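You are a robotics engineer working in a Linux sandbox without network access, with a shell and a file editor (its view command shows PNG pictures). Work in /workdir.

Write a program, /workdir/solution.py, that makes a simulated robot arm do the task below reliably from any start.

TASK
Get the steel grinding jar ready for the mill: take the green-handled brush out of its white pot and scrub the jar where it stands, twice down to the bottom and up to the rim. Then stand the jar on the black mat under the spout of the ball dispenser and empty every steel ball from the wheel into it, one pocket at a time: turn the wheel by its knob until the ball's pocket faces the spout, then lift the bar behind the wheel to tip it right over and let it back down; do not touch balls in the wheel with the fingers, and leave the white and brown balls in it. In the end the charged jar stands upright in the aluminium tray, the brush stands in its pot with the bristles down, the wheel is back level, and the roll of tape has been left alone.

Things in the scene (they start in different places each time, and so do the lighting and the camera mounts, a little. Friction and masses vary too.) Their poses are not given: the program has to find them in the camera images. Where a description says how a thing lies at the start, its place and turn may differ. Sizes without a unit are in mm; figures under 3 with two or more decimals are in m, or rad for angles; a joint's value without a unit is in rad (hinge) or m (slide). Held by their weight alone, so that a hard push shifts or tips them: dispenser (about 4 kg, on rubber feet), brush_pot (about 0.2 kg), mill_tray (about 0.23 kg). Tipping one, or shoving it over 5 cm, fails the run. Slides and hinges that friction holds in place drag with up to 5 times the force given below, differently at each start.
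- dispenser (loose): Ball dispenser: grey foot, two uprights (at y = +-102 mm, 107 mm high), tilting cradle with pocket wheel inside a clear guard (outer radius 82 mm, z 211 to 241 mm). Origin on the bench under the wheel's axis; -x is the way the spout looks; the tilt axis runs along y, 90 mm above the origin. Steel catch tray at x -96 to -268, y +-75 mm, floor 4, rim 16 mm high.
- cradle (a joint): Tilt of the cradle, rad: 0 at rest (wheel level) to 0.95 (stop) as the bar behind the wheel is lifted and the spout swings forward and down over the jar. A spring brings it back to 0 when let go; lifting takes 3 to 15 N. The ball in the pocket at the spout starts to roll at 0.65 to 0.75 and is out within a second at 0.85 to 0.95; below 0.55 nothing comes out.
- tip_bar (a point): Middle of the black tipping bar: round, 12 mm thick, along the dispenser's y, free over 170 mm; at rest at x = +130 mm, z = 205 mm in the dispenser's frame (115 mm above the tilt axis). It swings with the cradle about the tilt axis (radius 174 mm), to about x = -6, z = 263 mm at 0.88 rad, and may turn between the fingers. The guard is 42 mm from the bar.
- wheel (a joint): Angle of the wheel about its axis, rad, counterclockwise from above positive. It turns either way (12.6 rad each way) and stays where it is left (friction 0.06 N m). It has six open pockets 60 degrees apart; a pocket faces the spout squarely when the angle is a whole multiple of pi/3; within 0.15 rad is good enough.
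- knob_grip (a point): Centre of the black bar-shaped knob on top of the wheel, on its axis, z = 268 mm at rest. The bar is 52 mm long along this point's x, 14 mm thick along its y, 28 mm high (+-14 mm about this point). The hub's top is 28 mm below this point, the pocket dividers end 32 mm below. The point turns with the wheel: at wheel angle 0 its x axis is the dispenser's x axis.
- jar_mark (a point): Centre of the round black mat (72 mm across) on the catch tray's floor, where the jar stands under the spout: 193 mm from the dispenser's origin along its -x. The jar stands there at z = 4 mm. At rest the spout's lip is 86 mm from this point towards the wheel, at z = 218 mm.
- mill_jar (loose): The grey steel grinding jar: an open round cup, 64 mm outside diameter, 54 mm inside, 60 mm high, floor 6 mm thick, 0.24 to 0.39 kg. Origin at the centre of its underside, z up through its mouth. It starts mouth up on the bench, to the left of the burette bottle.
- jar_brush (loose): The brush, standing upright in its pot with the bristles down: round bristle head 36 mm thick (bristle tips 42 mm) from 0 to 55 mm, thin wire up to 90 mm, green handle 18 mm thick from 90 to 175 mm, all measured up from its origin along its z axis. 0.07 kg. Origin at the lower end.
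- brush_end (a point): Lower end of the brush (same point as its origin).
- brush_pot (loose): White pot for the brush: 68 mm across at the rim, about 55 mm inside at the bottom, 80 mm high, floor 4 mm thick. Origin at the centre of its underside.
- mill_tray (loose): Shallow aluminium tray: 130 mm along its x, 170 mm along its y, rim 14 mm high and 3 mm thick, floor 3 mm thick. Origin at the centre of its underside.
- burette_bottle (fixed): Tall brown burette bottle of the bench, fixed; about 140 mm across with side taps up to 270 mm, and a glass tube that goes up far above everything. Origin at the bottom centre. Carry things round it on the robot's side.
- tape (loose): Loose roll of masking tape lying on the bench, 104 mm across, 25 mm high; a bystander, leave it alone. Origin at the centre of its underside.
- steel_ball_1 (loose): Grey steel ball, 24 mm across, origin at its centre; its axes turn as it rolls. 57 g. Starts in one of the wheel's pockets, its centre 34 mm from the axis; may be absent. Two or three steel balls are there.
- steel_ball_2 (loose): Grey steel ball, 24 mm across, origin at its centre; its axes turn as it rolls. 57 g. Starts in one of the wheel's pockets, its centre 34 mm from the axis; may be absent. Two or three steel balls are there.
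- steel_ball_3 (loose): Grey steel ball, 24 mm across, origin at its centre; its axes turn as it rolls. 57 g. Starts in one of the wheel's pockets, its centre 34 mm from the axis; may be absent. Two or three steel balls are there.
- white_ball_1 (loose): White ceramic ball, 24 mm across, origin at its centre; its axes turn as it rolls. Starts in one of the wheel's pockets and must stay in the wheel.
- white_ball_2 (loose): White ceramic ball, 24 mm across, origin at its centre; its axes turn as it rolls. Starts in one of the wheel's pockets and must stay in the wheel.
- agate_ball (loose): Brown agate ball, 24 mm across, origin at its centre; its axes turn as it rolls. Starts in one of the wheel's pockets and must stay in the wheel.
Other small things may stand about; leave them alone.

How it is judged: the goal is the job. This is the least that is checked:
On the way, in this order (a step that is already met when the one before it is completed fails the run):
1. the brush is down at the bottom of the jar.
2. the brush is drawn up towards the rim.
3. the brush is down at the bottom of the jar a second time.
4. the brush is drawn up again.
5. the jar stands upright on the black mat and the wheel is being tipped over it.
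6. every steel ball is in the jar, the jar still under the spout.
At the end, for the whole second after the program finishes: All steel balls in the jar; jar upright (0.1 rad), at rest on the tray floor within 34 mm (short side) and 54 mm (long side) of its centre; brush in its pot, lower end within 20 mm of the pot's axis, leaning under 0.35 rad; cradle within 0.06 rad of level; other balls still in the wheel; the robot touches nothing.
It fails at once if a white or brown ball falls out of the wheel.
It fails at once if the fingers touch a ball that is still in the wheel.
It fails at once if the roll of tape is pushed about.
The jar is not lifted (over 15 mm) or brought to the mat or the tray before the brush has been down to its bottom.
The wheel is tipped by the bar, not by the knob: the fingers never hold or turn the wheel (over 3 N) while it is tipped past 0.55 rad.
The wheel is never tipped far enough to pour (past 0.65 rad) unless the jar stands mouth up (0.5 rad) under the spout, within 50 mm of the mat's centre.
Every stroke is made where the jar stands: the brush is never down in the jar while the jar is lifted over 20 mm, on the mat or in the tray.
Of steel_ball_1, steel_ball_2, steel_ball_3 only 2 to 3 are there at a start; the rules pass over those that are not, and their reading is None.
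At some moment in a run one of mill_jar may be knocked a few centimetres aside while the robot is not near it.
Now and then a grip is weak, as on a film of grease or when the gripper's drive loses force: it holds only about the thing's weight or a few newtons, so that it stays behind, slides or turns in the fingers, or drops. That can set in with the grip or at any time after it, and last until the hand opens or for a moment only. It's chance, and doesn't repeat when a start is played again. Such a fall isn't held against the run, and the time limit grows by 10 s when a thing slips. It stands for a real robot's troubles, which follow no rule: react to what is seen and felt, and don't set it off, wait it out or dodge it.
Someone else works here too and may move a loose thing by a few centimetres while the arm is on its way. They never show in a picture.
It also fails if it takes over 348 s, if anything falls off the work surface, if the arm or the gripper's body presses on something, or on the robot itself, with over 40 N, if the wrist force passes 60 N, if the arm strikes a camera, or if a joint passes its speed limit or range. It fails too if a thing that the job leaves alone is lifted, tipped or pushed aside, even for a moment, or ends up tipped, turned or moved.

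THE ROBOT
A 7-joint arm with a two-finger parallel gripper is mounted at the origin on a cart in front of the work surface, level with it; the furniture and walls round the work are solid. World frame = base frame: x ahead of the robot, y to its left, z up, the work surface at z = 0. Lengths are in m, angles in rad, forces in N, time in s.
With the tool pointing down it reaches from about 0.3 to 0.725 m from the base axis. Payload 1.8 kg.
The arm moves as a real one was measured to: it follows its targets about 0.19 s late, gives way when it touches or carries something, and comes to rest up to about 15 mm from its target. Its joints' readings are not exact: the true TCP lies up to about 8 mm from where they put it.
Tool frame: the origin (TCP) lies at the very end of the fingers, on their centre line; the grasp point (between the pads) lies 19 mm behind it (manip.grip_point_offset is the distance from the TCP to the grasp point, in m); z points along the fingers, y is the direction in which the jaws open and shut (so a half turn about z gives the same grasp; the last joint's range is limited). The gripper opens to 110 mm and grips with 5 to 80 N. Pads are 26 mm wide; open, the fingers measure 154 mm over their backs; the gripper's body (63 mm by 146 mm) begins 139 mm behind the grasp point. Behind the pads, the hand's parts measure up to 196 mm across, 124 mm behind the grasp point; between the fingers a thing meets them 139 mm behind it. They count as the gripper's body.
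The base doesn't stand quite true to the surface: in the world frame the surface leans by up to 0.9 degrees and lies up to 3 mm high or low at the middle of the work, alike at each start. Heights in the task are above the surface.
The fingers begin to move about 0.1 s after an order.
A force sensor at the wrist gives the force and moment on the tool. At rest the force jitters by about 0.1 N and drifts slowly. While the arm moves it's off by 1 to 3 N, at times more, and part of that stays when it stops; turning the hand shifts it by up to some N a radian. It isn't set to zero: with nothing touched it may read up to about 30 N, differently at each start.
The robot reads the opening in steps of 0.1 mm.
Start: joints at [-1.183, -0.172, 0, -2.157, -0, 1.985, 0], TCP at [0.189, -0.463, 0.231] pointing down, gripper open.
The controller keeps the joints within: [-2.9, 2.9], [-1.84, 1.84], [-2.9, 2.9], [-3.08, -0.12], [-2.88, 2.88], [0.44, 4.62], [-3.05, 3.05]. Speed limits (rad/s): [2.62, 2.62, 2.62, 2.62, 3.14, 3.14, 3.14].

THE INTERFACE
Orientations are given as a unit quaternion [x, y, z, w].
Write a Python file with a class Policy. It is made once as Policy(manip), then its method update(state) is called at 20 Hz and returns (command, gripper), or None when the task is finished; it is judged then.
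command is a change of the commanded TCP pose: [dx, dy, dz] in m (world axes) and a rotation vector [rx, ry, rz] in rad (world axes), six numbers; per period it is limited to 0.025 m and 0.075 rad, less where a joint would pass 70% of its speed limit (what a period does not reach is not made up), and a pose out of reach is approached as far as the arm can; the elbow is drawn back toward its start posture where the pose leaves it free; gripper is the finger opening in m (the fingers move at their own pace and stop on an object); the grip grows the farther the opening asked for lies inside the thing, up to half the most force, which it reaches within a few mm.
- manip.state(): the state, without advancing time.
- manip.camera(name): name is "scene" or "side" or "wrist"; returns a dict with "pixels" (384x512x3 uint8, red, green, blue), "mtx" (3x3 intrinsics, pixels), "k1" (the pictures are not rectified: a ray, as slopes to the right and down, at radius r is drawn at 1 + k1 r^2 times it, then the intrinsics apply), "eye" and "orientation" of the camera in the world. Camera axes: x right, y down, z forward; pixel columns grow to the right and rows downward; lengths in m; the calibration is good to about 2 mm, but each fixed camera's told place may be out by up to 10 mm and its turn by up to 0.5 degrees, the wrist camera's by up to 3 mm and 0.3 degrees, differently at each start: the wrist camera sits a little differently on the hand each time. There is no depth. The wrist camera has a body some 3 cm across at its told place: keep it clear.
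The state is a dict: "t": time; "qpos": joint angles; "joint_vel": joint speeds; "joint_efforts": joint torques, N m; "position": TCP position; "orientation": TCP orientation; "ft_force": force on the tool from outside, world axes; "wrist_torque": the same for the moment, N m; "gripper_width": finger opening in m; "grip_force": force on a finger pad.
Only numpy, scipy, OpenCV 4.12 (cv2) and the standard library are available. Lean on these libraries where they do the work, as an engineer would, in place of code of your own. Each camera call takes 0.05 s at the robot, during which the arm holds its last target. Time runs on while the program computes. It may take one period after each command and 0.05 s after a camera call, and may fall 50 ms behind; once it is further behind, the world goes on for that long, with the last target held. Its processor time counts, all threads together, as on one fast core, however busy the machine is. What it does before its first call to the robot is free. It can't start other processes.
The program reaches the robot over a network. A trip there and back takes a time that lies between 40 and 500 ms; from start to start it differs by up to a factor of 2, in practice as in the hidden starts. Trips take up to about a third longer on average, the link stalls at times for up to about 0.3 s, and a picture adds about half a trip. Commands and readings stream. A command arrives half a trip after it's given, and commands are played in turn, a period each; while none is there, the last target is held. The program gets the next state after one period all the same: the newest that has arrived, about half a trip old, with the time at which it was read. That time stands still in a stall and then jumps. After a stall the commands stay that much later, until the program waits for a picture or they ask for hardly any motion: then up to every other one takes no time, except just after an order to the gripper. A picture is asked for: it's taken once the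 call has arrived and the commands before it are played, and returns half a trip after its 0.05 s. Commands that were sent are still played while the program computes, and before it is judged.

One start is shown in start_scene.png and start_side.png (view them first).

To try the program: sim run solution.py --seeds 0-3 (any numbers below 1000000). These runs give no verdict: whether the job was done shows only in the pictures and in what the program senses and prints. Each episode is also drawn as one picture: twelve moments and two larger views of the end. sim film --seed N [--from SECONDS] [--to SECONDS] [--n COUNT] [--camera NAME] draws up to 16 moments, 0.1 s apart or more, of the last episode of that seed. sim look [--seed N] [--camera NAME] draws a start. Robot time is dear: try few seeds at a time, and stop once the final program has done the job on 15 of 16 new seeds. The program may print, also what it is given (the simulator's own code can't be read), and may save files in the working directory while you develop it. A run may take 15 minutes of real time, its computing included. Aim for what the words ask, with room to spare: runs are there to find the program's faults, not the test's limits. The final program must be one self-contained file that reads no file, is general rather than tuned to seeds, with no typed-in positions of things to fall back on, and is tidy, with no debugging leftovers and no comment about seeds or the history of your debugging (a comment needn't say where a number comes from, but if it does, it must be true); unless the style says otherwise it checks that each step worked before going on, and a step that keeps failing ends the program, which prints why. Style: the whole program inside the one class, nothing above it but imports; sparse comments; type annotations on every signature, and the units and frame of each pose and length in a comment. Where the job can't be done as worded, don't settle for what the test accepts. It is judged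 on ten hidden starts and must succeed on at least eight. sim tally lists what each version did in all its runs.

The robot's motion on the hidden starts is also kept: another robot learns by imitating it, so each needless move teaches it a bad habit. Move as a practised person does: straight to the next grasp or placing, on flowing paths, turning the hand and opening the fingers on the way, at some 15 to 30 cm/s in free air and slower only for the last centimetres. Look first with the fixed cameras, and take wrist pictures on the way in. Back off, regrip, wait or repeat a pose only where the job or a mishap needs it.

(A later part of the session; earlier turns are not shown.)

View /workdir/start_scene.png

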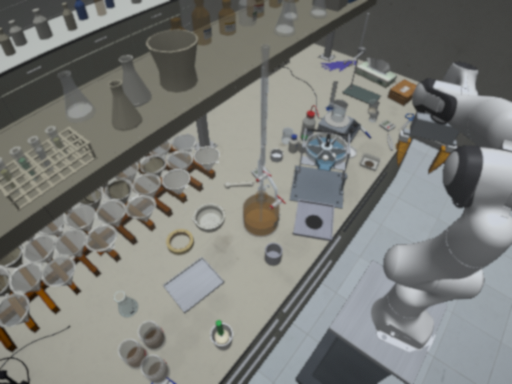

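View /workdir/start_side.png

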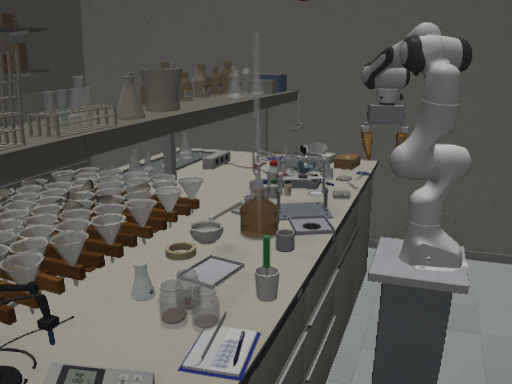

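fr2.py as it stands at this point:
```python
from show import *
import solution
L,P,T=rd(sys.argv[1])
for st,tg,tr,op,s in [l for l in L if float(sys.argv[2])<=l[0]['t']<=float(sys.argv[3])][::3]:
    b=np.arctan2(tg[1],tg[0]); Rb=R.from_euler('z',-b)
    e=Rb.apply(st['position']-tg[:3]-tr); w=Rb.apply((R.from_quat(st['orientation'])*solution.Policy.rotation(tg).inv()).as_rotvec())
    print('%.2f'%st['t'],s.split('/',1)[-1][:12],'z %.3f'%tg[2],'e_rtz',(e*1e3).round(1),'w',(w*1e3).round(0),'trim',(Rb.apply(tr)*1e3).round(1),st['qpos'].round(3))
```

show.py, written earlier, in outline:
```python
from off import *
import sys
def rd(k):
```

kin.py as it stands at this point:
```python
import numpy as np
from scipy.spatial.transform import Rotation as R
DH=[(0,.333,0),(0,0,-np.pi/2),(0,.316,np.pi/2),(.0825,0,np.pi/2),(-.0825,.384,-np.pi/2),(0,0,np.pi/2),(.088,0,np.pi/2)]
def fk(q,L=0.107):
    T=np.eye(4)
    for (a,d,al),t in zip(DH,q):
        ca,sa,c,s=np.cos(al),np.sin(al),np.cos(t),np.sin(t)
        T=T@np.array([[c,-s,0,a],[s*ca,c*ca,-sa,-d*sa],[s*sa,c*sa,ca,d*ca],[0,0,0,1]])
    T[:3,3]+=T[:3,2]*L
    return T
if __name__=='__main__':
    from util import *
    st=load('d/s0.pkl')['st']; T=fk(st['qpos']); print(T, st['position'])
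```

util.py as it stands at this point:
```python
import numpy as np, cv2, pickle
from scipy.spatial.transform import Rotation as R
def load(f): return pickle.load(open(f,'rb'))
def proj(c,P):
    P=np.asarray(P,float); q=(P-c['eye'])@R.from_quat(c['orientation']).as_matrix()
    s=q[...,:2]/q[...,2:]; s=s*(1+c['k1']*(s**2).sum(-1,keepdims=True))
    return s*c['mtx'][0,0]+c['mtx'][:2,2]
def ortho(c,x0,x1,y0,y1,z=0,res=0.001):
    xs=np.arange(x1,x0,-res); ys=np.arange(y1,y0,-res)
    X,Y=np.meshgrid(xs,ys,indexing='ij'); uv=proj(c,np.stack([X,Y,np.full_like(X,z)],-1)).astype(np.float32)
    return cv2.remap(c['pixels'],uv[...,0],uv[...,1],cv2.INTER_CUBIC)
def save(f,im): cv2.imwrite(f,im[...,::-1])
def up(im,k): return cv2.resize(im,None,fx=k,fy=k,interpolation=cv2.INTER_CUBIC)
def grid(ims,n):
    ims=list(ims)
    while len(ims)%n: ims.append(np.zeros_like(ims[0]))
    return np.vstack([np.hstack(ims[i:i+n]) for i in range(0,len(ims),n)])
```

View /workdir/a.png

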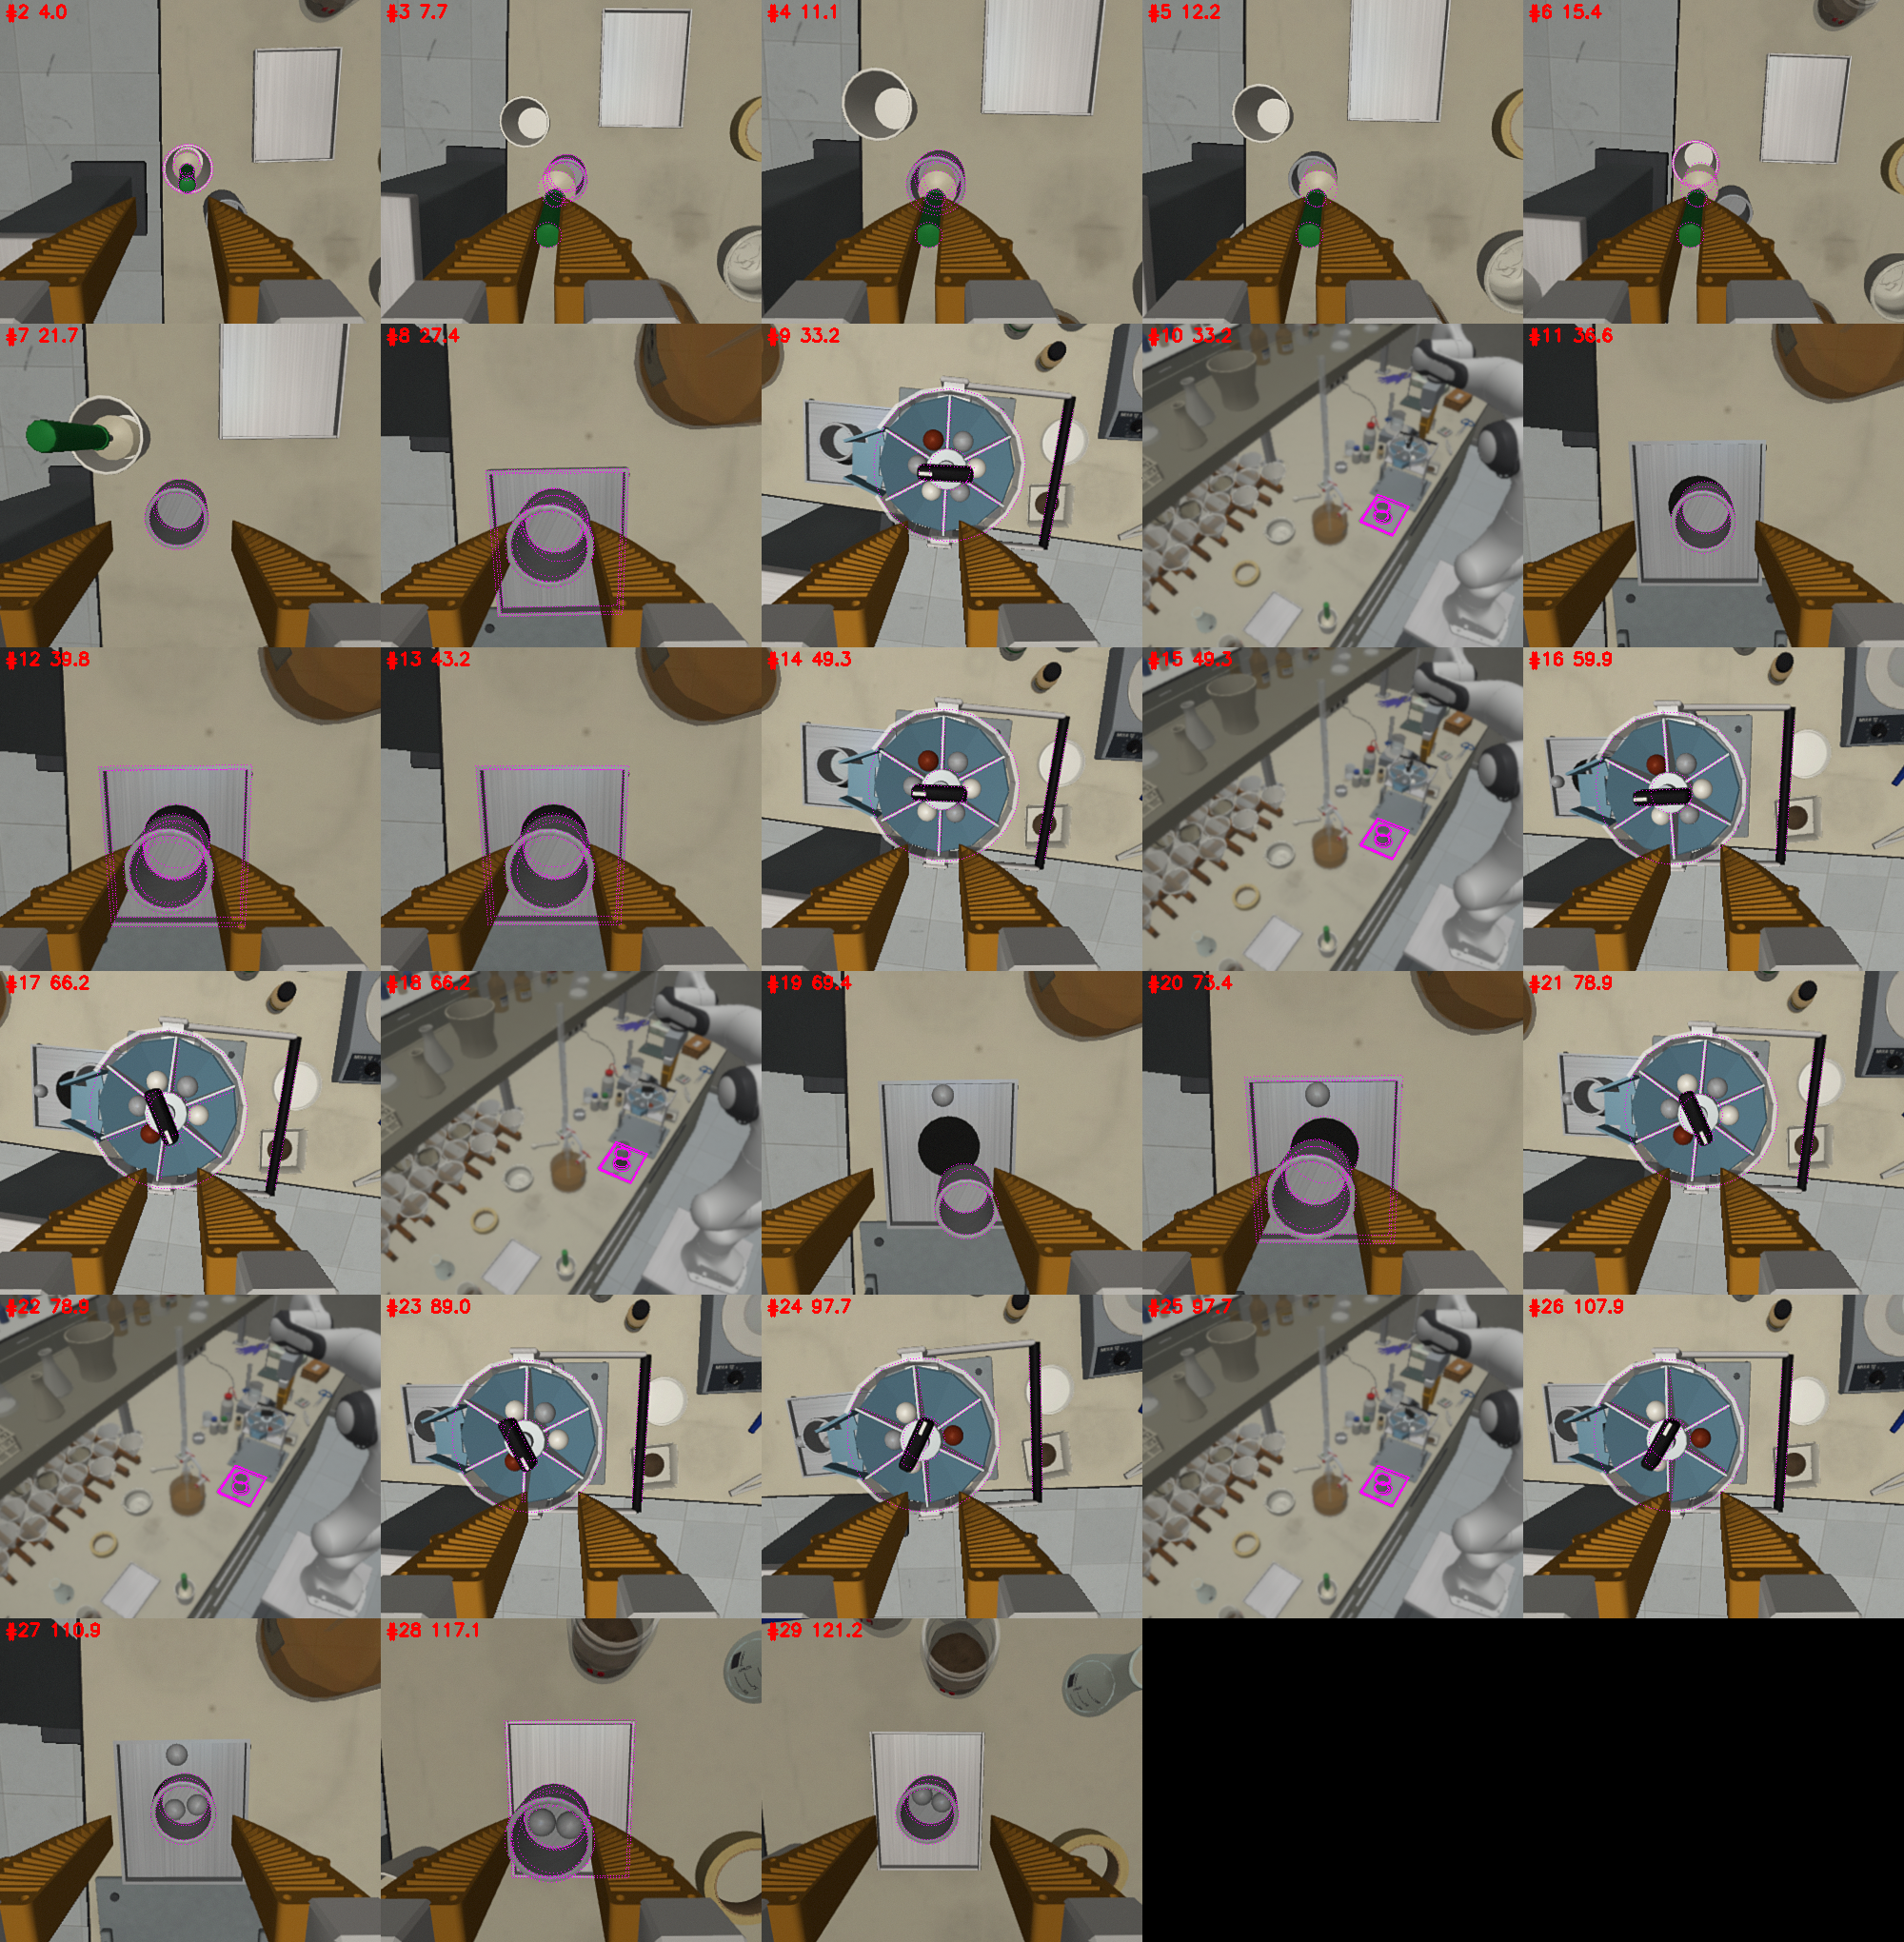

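```bash
cd /workdir; python3 fr2.py 10577 7.7 14.2; python3 show.py 10577 log 40.7 41.9 2;  python3 show.py 10577 log 60.9 63 3
```

```text
7.72 aim_brush/mo z 0.223 e_rtz [-1.9 21.1 16.5] w [ 7.  3. -5.] trim [ 0.6 -0.7  1.2] [ 0.489 -0.249  0.017 -2.214  0.034  1.972 -1.151]
8.09 aim_brush/mo z 0.218 e_rtz [-1.5  1.9 -1.7] w [14. 18. -4.] trim [ 0.6 -0.7  1.2] [ 0.471 -0.216 -0.01  -2.238  0.034  2.011 -1.196]
8.24 aim_brush/mo z 0.208 e_rtz [-1.4  6.1  7.6] w [19. 15. -3.] trim [ 0.7 -0.8  1.3] [ 0.471 -0.216 -0.008 -2.238  0.034  2.012 -1.196]
8.39 aim_brush/mo z 0.201 e_rtz [-1.6  9.3 13.3] w [22. 11. -3.] trim [ 1.3 -1.7  1.6] [ 0.471 -0.216 -0.008 -2.242  0.033  2.019 -1.196]
8.53 aim_brush/mo z 0.198 e_rtz [-1.9  9.7  9.4] w [19.  9. -1.] trim [ 1.6 -2.5  2. ] [ 0.471 -0.212 -0.008 -2.255  0.028  2.037 -1.196]
8.69 aim_brush/se z 0.198 e_rtz [-2.6  8.7 -0.6] w [14. 12.  0.] trim [ 2.  -3.5  2.4] [ 0.471 -0.202 -0.009 -2.269  0.022  2.058 -1.196]
8.84 aim_brush/se z 0.198 e_rtz [-3.3  8.1 -6.1] w [11. 16. -0.] trim [ 2.5 -4.4  2.9] [ 0.47  -0.194 -0.01  -2.272  0.019  2.065 -1.197]
8.98 aim_brush/se z 0.198 e_rtz [-3.2  7.8 -6.6] w [11. 15. -0.] trim [ 3.  -5.3  3.7] [ 0.468 -0.193 -0.01  -2.271  0.019  2.066 -1.198]
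9.14 aim_brush/se z 0.198 e_rtz [ 0.9  7.4 -3. ] w [11.  8. -0.] trim [ 2.4 -5.8  3.5] [ 0.467 -0.193 -0.011 -2.264  0.019  2.066 -1.2  ]
9.29 aim_brush/se z 0.198 e_rtz [ 4.1  7.  -0.4] w [11.  4. -0.] trim [ 1.1 -6.2  2.7] [ 0.466 -0.193 -0.011 -2.26   0.019  2.066 -1.202]
9.43 aim_brush/se z 0.198 e_rtz [ 4.7  6.7 -0.2] w [11.  4. -0.] trim [ 0.1 -6.5  2.3] [ 0.465 -0.193 -0.011 -2.261  0.019  2.066 -1.203]
9.57 lower_brush/ z 0.197 e_rtz [ 3.1  6.4 -1.4] w [11.  8. -1.] trim [-0.1 -6.7  2.3] [ 0.464 -0.193 -0.011 -2.265  0.018  2.066 -1.204]
9.73 lower_brush/ z 0.191 e_rtz [2.6 6.  4.8] w [11. 10. -1.] trim [-0.2 -6.8  2.3] [ 0.463 -0.193 -0.011 -2.266  0.018  2.066 -1.204]
9.88 lower_brush/ z 0.177 e_rtz [ 2.6  5.8 17.9] w [11. 10. -1.] trim [-0.4 -6.9  2.3] [ 0.462 -0.193 -0.011 -2.266  0.018  2.066 -1.205]
10.03 lower_brush/ z 0.162 e_rtz [ 0.8  5.6 29.5] w [11. 12. -1.] trim [-0.3 -6.9  2.3] [ 0.462 -0.193 -0.011 -2.277  0.018  2.075 -1.205]
10.18 lower_brush/ z 0.147 e_rtz [-0.7  5.4 34.6] w [11. 10. -1.] trim [ 0.1 -6.8  2.3] [ 0.461 -0.188 -0.011 -2.297  0.018  2.101 -1.206]
10.32 lower_brush/ z 0.137 e_rtz [-1.5  5.1 29.3] w [10. 10. -1.] trim [ 0.4 -6.8  2.3] [ 0.461 -0.174 -0.011 -2.323  0.018  2.142 -1.206]
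10.49 lower_brush/ z 0.132 e_rtz [-2.3  4.7 15.9] w [ 9. 11. -1.] trim [ 0.8 -6.7  2.3] [ 0.461 -0.151 -0.011 -2.348  0.018  2.188 -1.207]
10.64 lower_brush/ z 0.129 e_rtz [-3.3  4.4  6.6] w [ 9. 14. -1.] trim [ 1.4 -6.5  2.3] [ 0.461 -0.132 -0.011 -2.363  0.018  2.219 -1.207]
10.79 lower_brush/ z 0.125 e_rtz [-4.2  4.1  3.1] w [ 9. 16. -1.] trim [ 2.2 -6.3  2.3] [ 0.461 -0.12  -0.011 -2.37   0.018  2.236 -1.208]
10.93 lower_brush/ z 0.121 e_rtz [-4.5  3.7  3.9] w [ 8. 16. -1.] trim [ 3.  -6.   2.3] [ 0.461 -0.115 -0.011 -2.373  0.018  2.244 -1.208]
11.09 lower_brush/ z 0.117 e_rtz [-4.1  3.4  5.4] w [ 8. 14. -2.] trim [ 3.5 -5.7  2.3] [ 0.461 -0.111 -0.011 -2.375  0.018  2.253 -1.208]
11.47 move z 0.129 e_rtz [-2.3  2.9 -6. ] w [ 8.  9. -2.] trim [ 3.4 -5.5  2.3] [ 0.461 -0.11  -0.011 -2.375  0.018  2.258 -1.208]
11.62 move z 0.146 e_rtz [ -1.8   2.2 -22.9] w [ 8.  9. -2.] trim [ 3.3 -5.4  2.3] [ 0.461 -0.11  -0.011 -2.374  0.018  2.258 -1.208]
11.77 move z 0.167 e_rtz [  2.5   1.5 -40.7] w [ 8.  1. -2.] trim [ 3.3 -5.3  2.3] [ 0.461 -0.11  -0.011 -2.366  0.018  2.258 -1.208]
11.91 move z 0.179 e_rtz [  6.4   1.2 -41.6] w [ 8. -3. -1.] trim [ 3.3 -5.3  2.3] [ 0.461 -0.117 -0.011 -2.345  0.018  2.233 -1.208]
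12.06 wait z 0.181 e_rtz [  7.4   1.4 -23.5] w [ 9. -2. -1.] trim [ 3.3 -5.3  2.3] [ 0.461 -0.14  -0.011 -2.313  0.018  2.178 -1.208]
12.22 lower_brush/ z 0.180 e_rtz [ 8.4  1.6 -3. ] w [10. -8. -0.] trim [ 3.3 -5.3  2.3] [ 0.461 -0.166 -0.011 -2.289  0.018  2.135 -1.207]
12.55 lower_brush/ z 0.174 e_rtz [10.2  1.6 11.7] w [ 10. -17.  -1.] trim [ 2.5 -5.2  2.3] [ 0.461 -0.179 -0.011 -2.284  0.018  2.125 -1.207]
12.71 lower_brush/ z 0.160 e_rtz [10.8  1.3 24.3] w [ 10. -16.  -1.] trim [ 1.2 -5.   2.3] [ 0.461 -0.179 -0.011 -2.286  0.018  2.125 -1.207]
12.86 lower_brush/ z 0.146 e_rtz [ 4.2  1.2 29.5] w [11.  2. -1.] trim [ 0.5 -4.7  2.3] [ 0.461 -0.175 -0.011 -2.301  0.018  2.127 -1.206]
13.00 lower_brush/ z 0.137 e_rtz [ 0.1  0.7 25.4] w [11. 10. -2.] trim [ 0.8 -4.3  2.3] [ 0.461 -0.164 -0.011 -2.324  0.018  2.153 -1.206]
13.16 lower_brush/ z 0.132 e_rtz [-1.9  0.1 13.5] w [10. 12. -2.] trim [ 1.2 -4.   2.3] [ 0.461 -0.146 -0.011 -2.349  0.018  2.194 -1.206]
13.31 lower_brush/ z 0.129 e_rtz [-3.4 -0.4  5.2] w [ 9. 15. -3.] trim [ 1.7 -3.5  2.3] [ 0.461 -0.129 -0.011 -2.364  0.018  2.222 -1.206]
13.45 lower_brush/ z 0.125 e_rtz [-3.9 -0.6  3. ] w [ 9. 16. -3.] trim [ 2.4 -3.   2.3] [ 0.461 -0.12  -0.01  -2.37   0.018  2.237 -1.206]
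13.61 lower_brush/ z 0.121 e_rtz [-4.2 -0.9  3.6] w [ 9. 16. -3.] trim [ 3.1 -2.5  2.3] [ 0.461 -0.114 -0.01  -2.373  0.018  2.245 -1.205]
13.76 lower_brush/ z 0.117 e_rtz [-3.8 -0.9  5.6] w [ 9. 14. -3.] trim [ 3.5 -2.1  2.3] [ 0.461 -0.111 -0.009 -2.374  0.018  2.252 -1.204]
13.90 carry_brush/ z 0.129 e_rtz [-3.3 -0.8 -5.9] w [ 8. 12. -3.] trim [ 3.6 -1.9  2.3] [ 0.461 -0.11  -0.008 -2.375  0.018  2.255 -1.203]
14.06 carry_brush/ z 0.146 e_rtz [ -2.6  -0.6 -23. ] w [ 8. 10. -4.] trim [ 3.6 -1.8  2.3] [ 0.461 -0.11  -0.007 -2.374  0.018  2.256 -1.202]
40.73 jar_to_mat/set_jar_down/move [ 0.442 -0.228  0.049  1.635 -0.   ] err [-0.2  1.9 20.4] trim [-3.  1.  3.] F [-1.5 -4.4 -2.1] w 61.9 g 39.9
40.84 jar_to_mat/set_jar_down/touch_down/move [ 0.442 -0.228  0.047  1.635 -0.   ] err [-0.6  2.2 13.8] trim [-3.  1.  3.] F [-1.7 -4.1 -2.2] w 61.9 g 39.9
40.94 jar_to_mat/set_jar_down/touch_down/move [ 0.442 -0.228  0.044  1.635 -0.   ] err [-3.2  3.6  9.3] trim [-2.  1.  3.] F [-1.6 -4.2 -3. ] w 61.9 g 39.9
41.03 jar_to_mat/set_jar_down/touch_down/move [ 0.442 -0.228  0.039  1.635 -0.   ] err [-6.1  5.2  7.5] trim [-1. -0.  3.] F [-1.8 -3.7 -3.4] w 61.9 g 39.9
41.12 jar_to_mat/set_jar_down/touch_down/move [ 0.442 -0.228  0.034  1.635 -0.   ] err [-7.8  6.   8.2] trim [-0. -1.  3.] F [-2.  -3.6 -3.1] w 61.9 g 39.9
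41.24 jar_to_mat/set_jar_down/touch_down/move [ 0.442 -0.228  0.031  1.635 -0.   ] err [-6.6  5.3  8.8] trim [ 0. -1.  3.] F [-1.6 -4.  -3. ] w 61.9 g 39.9
41.34 jar_to_mat/set_jar_down/touch_down/move [ 0.442 -0.228  0.028  1.635 -0.   ] err [-2.8  3.1 10.6] trim [ 1. -2.  3.] F [-1.4 -3.6 -3. ] w 61.9 g 39.9
41.44 jar_to_mat/set_jar_down/touch_down/move [ 0.442 -0.228  0.026  1.635 -0.   ] err [ 0.8  1.  12.3] trim [ 0. -2.  3.] F [-1.4 -4.  -3.2] w 61.9 g 39.9
41.52 jar_to_mat/set_jar_down/touch_down/move [ 0.442 -0.228  0.023  1.635 -0.   ] err [ 2.9 -0.1 13.7] trim [-1. -2.  3.] F [-1.6 -4.2 -2.8] w 61.9 g 39.9
41.64 jar_to_mat/set_jar_down/touch_down/move [ 0.442 -0.228  0.021  1.635 -0.   ] err [ 3.3 -0.5 13.2] trim [-1. -1.  3.] F [-1.4 -4.3 -2.3] w 61.9 g 39.9
41.74 jar_to_mat/set_jar_down/touch_down/move [ 0.442 -0.228  0.018  1.635 -0.   ] err [ 0.2  1.  10.6] trim [-1. -2.  3.] F [-0.7 -4.1 -2.3] w 61.9 g 39.9
41.84 back_off/move [ 0.441 -0.227  0.028  1.635 -0.   ] err [ 0.4 -0.2 -1.4] trim [ 0. -0.  0.] F [-2.6 -3.8  5.5] w 61.9 g 39.9
60.92 turn_wheel/move [ 0.419 -0.425  0.308 -0.78   0.   ] err [-17.9  -2.2   9.7] trim [-3.  2. -3.] F [-1.4 -0.1  0.8] w 42.0 g 0.0
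61.06 turn_wheel/move [ 0.426 -0.425  0.306 -0.975  0.   ] err [-18.6  -0.3   8.4] trim [-4.  2. -4.] F [-2.8 -0.7 -0.5] w 42.0 g 0.0
61.22 turn_wheel/move [ 0.433 -0.424  0.304 -1.17   0.   ] err [-18.2   0.7   6.4] trim [-4.  1. -4.] F [-1.8 -0.1  0.2] w 42.0 g 0.0
61.36 turn_wheel/move [ 0.44  -0.424  0.302 -1.346  0.   ] err [-18.    0.8   6.4] trim [-4.  1. -4.] F [-0.6  0.9 -0.2] w 42.0 g 0.0
61.51 turn_wheel/move [ 0.444 -0.423  0.295 -1.443  0.   ] err [-14.3   0.9  11.1] trim [-4.  0. -4.] F [-0.9 -0.2  0.7] w 42.0 g 0.0
61.67 turn_wheel/move [ 0.445 -0.423  0.284 -1.461  0.   ] err [-7.7  1.1 19.2] trim [-4.  0. -4.] F [ 0.2 -0.   0.3] w 42.0 g 0.0
61.81 turn_wheel/move [ 0.445 -0.423  0.272 -1.461  0.   ] err [-5.1  3.1 22.3] trim [-3. -0. -4.] F [ 0.2 -0.1  0.4] w 42.0 g 0.0
61.97 turn_wheel/move [ 0.445 -0.423  0.262 -1.461  0.   ] err [-2.7  2.1 17. ] trim [-2. -1. -4.] F [0.8 0.6 0.2] w 42.0 g 0.0
62.12 turn_wheel/move [ 0.445 -0.423  0.257 -1.461  0.   ] err [-1.9  0.3  8.3] trim [-2. -1. -4.] F [ 0.7 -0.4  0.2] w 42.0 g 0.0
62.27 turn_wheel/grip [ 0.445 -0.423  0.257 -1.461  0.   ] err [-1.6 -0.3 -1.9] trim [-2. -1. -4.] F [0.7 0.2 0.1] w 42.0 g 0.0
62.42 turn_wheel/grip [ 0.445 -0.423  0.257 -1.461  0.   ] err [-1.8  0.1 -8.2] trim [-2. -1. -4.] F [ 0.3  0.1 -0.2] w 42.0 g 0.0
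62.55 turn_wheel/grip [ 0.445 -0.423  0.257 -1.461  0.   ] err [ 3.5  0.8 -9.5] trim [-2. -1. -4.] F [-1.9  0.1  7.3] w 16.1 g 40.0
62.72 turn_wheel/move [ 0.445 -0.423  0.257 -1.433  0.   ] err [ 3.2  0.5 -9.3] trim [-2. -1. -4.] F [0.6 1.4 1.3] w 16.1 g 40.0
62.87 turn_wheel/move [ 0.445 -0.423  0.257 -1.322  0.   ] err [ 3.2  0.5 -9.3] trim [-2. -1. -4.] F [0.5 1.4 1.3] w 16.1 g 40.0
```

```bash
cd /workdir; cat > fr4.py <<'E'
from show import *
from kin import fk
from scipy.optimize import least_squares
def jac(q):
    T=fk(q,.3483); J=np.zeros((6,7))
    for i in range(7):
        d=q.copy(); d[i]+=1e-6; U=fk(d,.3483); J[:3,i]=(U[:3,3]-T[:3,3])/1e-6; J[3:,i]=R.from_matrix(U[:3,:3]@T[:3,:3].T).as_rotvec()/1e-6
    return J
D=[]
for k in (998,1106):
    log,_=load(f'd/fly_{k}.pkl'); s=np.zeros(7)
    for i in range(1,len(log)-1):
        st,p,q,g=log[i]; dq=st['qpos']-log[i-1][0]['qpos']; s=np.clip(s+dq/.002,-1,1)
        if i>20 and np.allclose(log[i-12][1],p) and not np.allclose(log[i-13][1],p):
            e=np.r_[st['position']-p,(R.from_quat(st['orientation'])*R.from_quat(q).inv()).as_rotvec()]
            D.append((jac(st['qpos']),s.copy(),e))
W=np.r_[1,1,1,.3,.3,.3]*1e3
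def res(p,off):
    o=[]
    for J,s,e in D:
        Jf=J.copy(); 
        T=np.eye(6); T[0,4]=off; T[1,3]=-off; Jf=T@J
        K=Jf.T@np.diag([p[7]*1000]*3+[p[8]*10]*3)@Jf+np.diag([40,30,50,25,35,25,10])
        o.append((e+J@np.linalg.solve(K,p[:7]*s))*W)
    return np.array(o)
print(len(D),np.array([d[2]*W for d in D]).std(0))
for off in (0,.12,.24,.35):
    r=least_squares(lambda p:res(p,off).ravel(),[.5]*7+[.4,1.5],loss='soft_l1',bounds=(0,20)); print(off,r.x,res(r.x,off).std(0),r.cost)
E
python3 fr4.py
```

```text
20 [3.5257 2.6203 1.1926 3.1851 3.5359 3.3491]
0 [0.194  0.     0.421  0.7435 0.6418 0.8343 0.3188 0.9474 1.0631] [2.7281 2.2393 1.6235 1.6433 1.9823 0.4554] 109.56372319506718
0.12 [0.3999 0.     0.3045 0.8209 0.609  0.64   0.3308 1.1049 1.2526] [2.4808 2.0575 1.3562 1.5996 2.0341 0.3698] 99.89462498787306
0.24 [1.7742 0.     0.     1.1464 0.7027 0.6397 0.5845 1.9809 3.4573] [2.364  2.0245 1.3452 1.3323 2.1189 0.5865] 101.00271565850339
0.35 [ 6.486   0.      0.      4.4981  1.4192  1.6211  2.5245 13.1271 20.    ] [2.386  2.0446 1.3198 1.3924 2.1545 0.825 ] 111.31597038965586
```

```bash
cd /workdir; python3 -c "
from util import *
D=[load(f'd/s{i}.pkl') for i in range(12)]
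save('a.png',grid([d['wrist']['pixels'][:350,:300] for d in D],6))
from show import *
L,P,T=rd('10577')
ims=[up(P[i]['pixels'][185:245,285:345],7) for i in (10,15,18,22,25)]+[up(P[i]['pixels'][105:205,95:195],4.2) for i in (9,16,17,23,26)]
im=np.vstack([cv2.imread('a.png')[...,::-1],cv2.resize(grid(ims,5),(1800,720))]); save('a.png',im)
"
```

View /workdir/a.png

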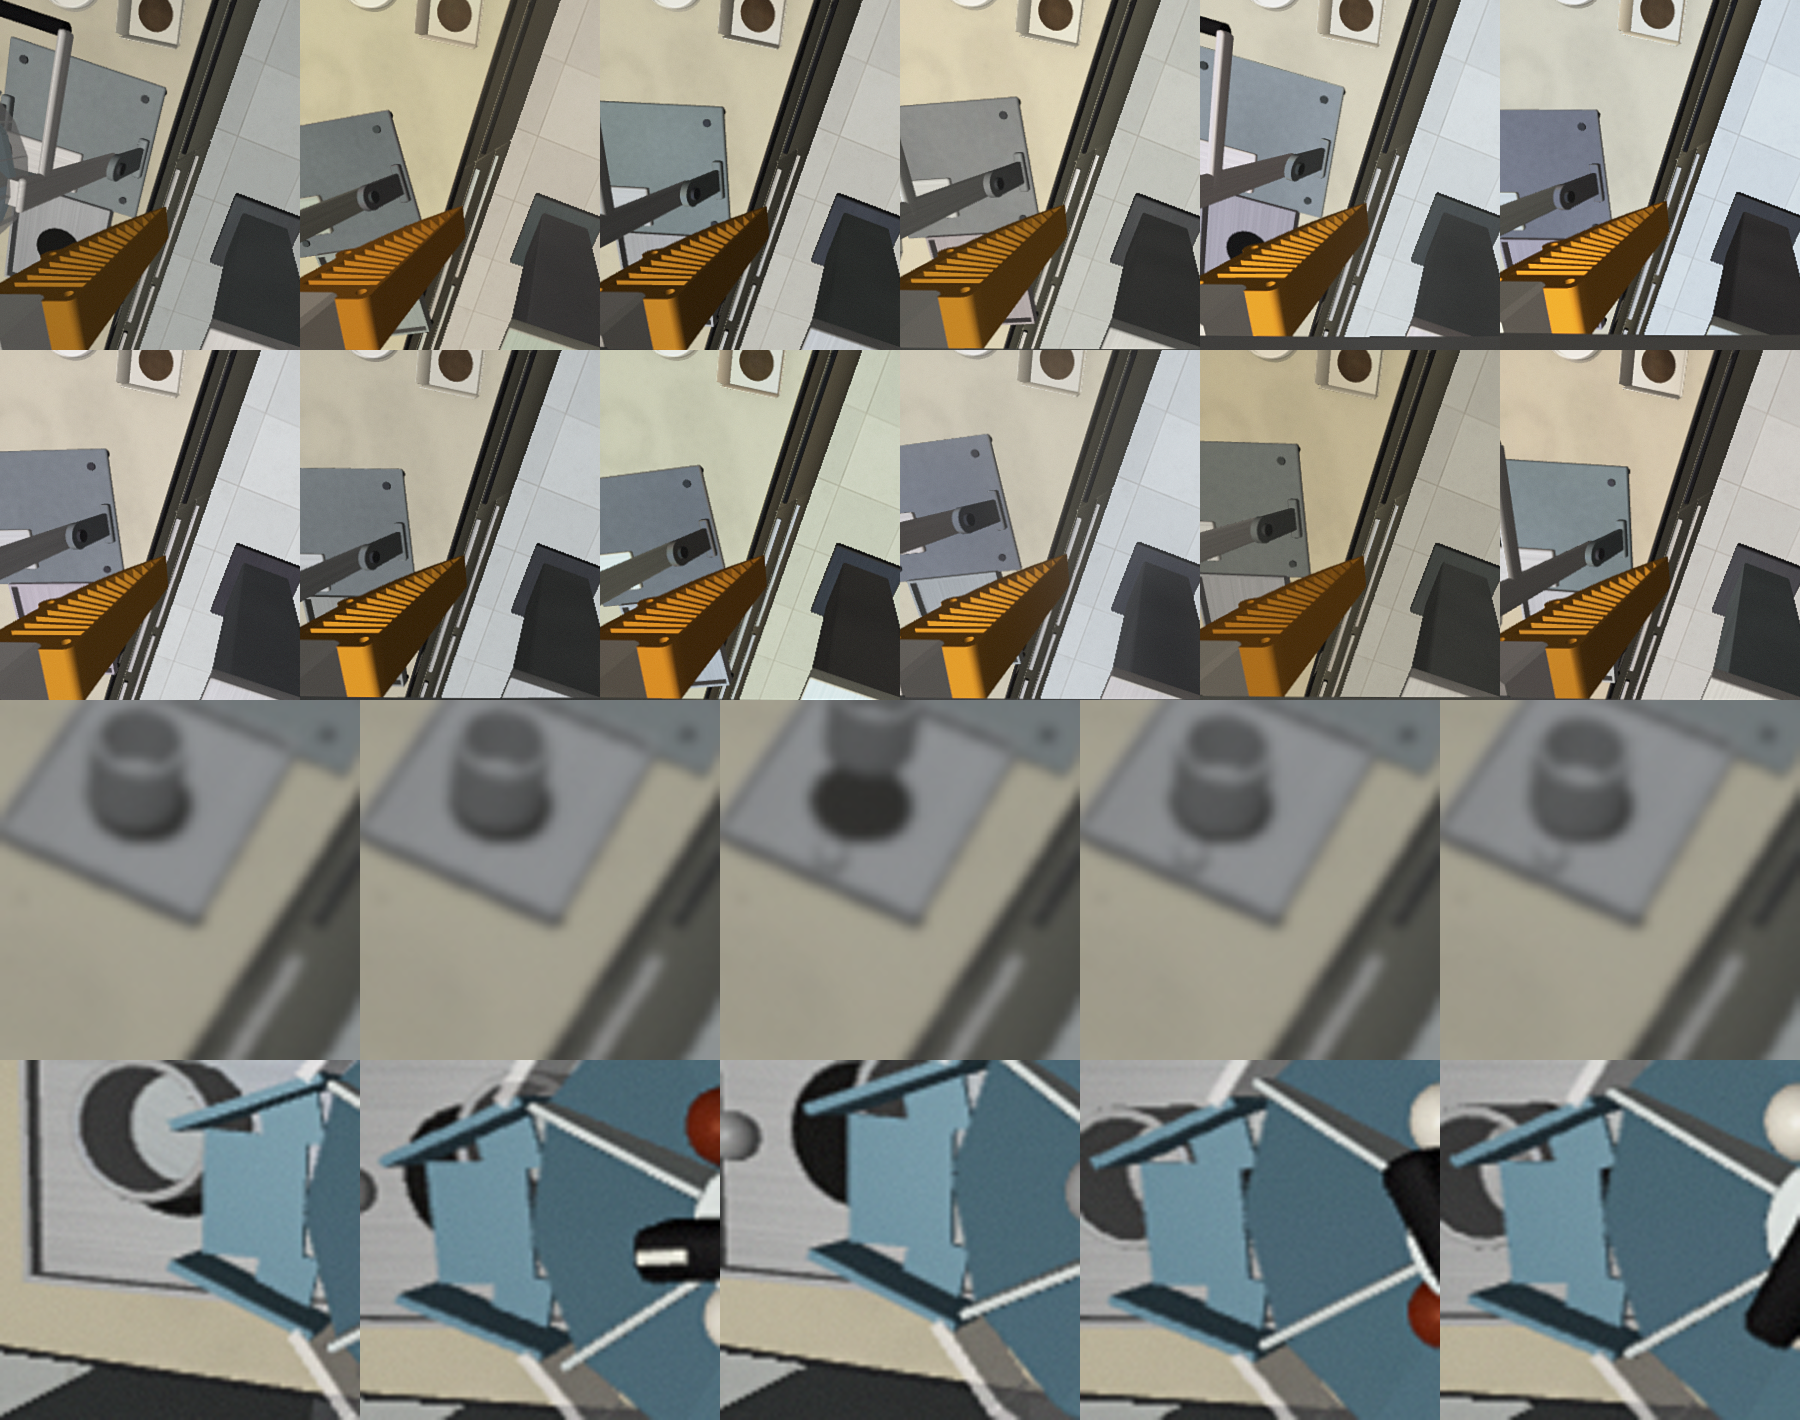

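```bash
cd /workdir; python3 -c "
from util import *
ims=[]
for s,g in ((0,[.444,-.2275,0,-1.503]),(2,[.4143,-.1625,0,-1.237])):
    c=load(f'd/s{s}.pkl')['wrist']
    X,Y=np.meshgrid(np.arange(0,.35,.0004),np.arange(-.15,.15,.0004)); w=(X+1j*Y)*np.exp(1j*g[3])+g[0]+1j*g[1]
    im=cv2.remap(c['pixels'],proj(c,np.dstack([w.real,w.imag,0*X+.012])).astype(np.float32),None,cv2.INTER_CUBIC)
    ims.append(im)
save('a.png',grid(ims,2))
"
```

View /workdir/a.png

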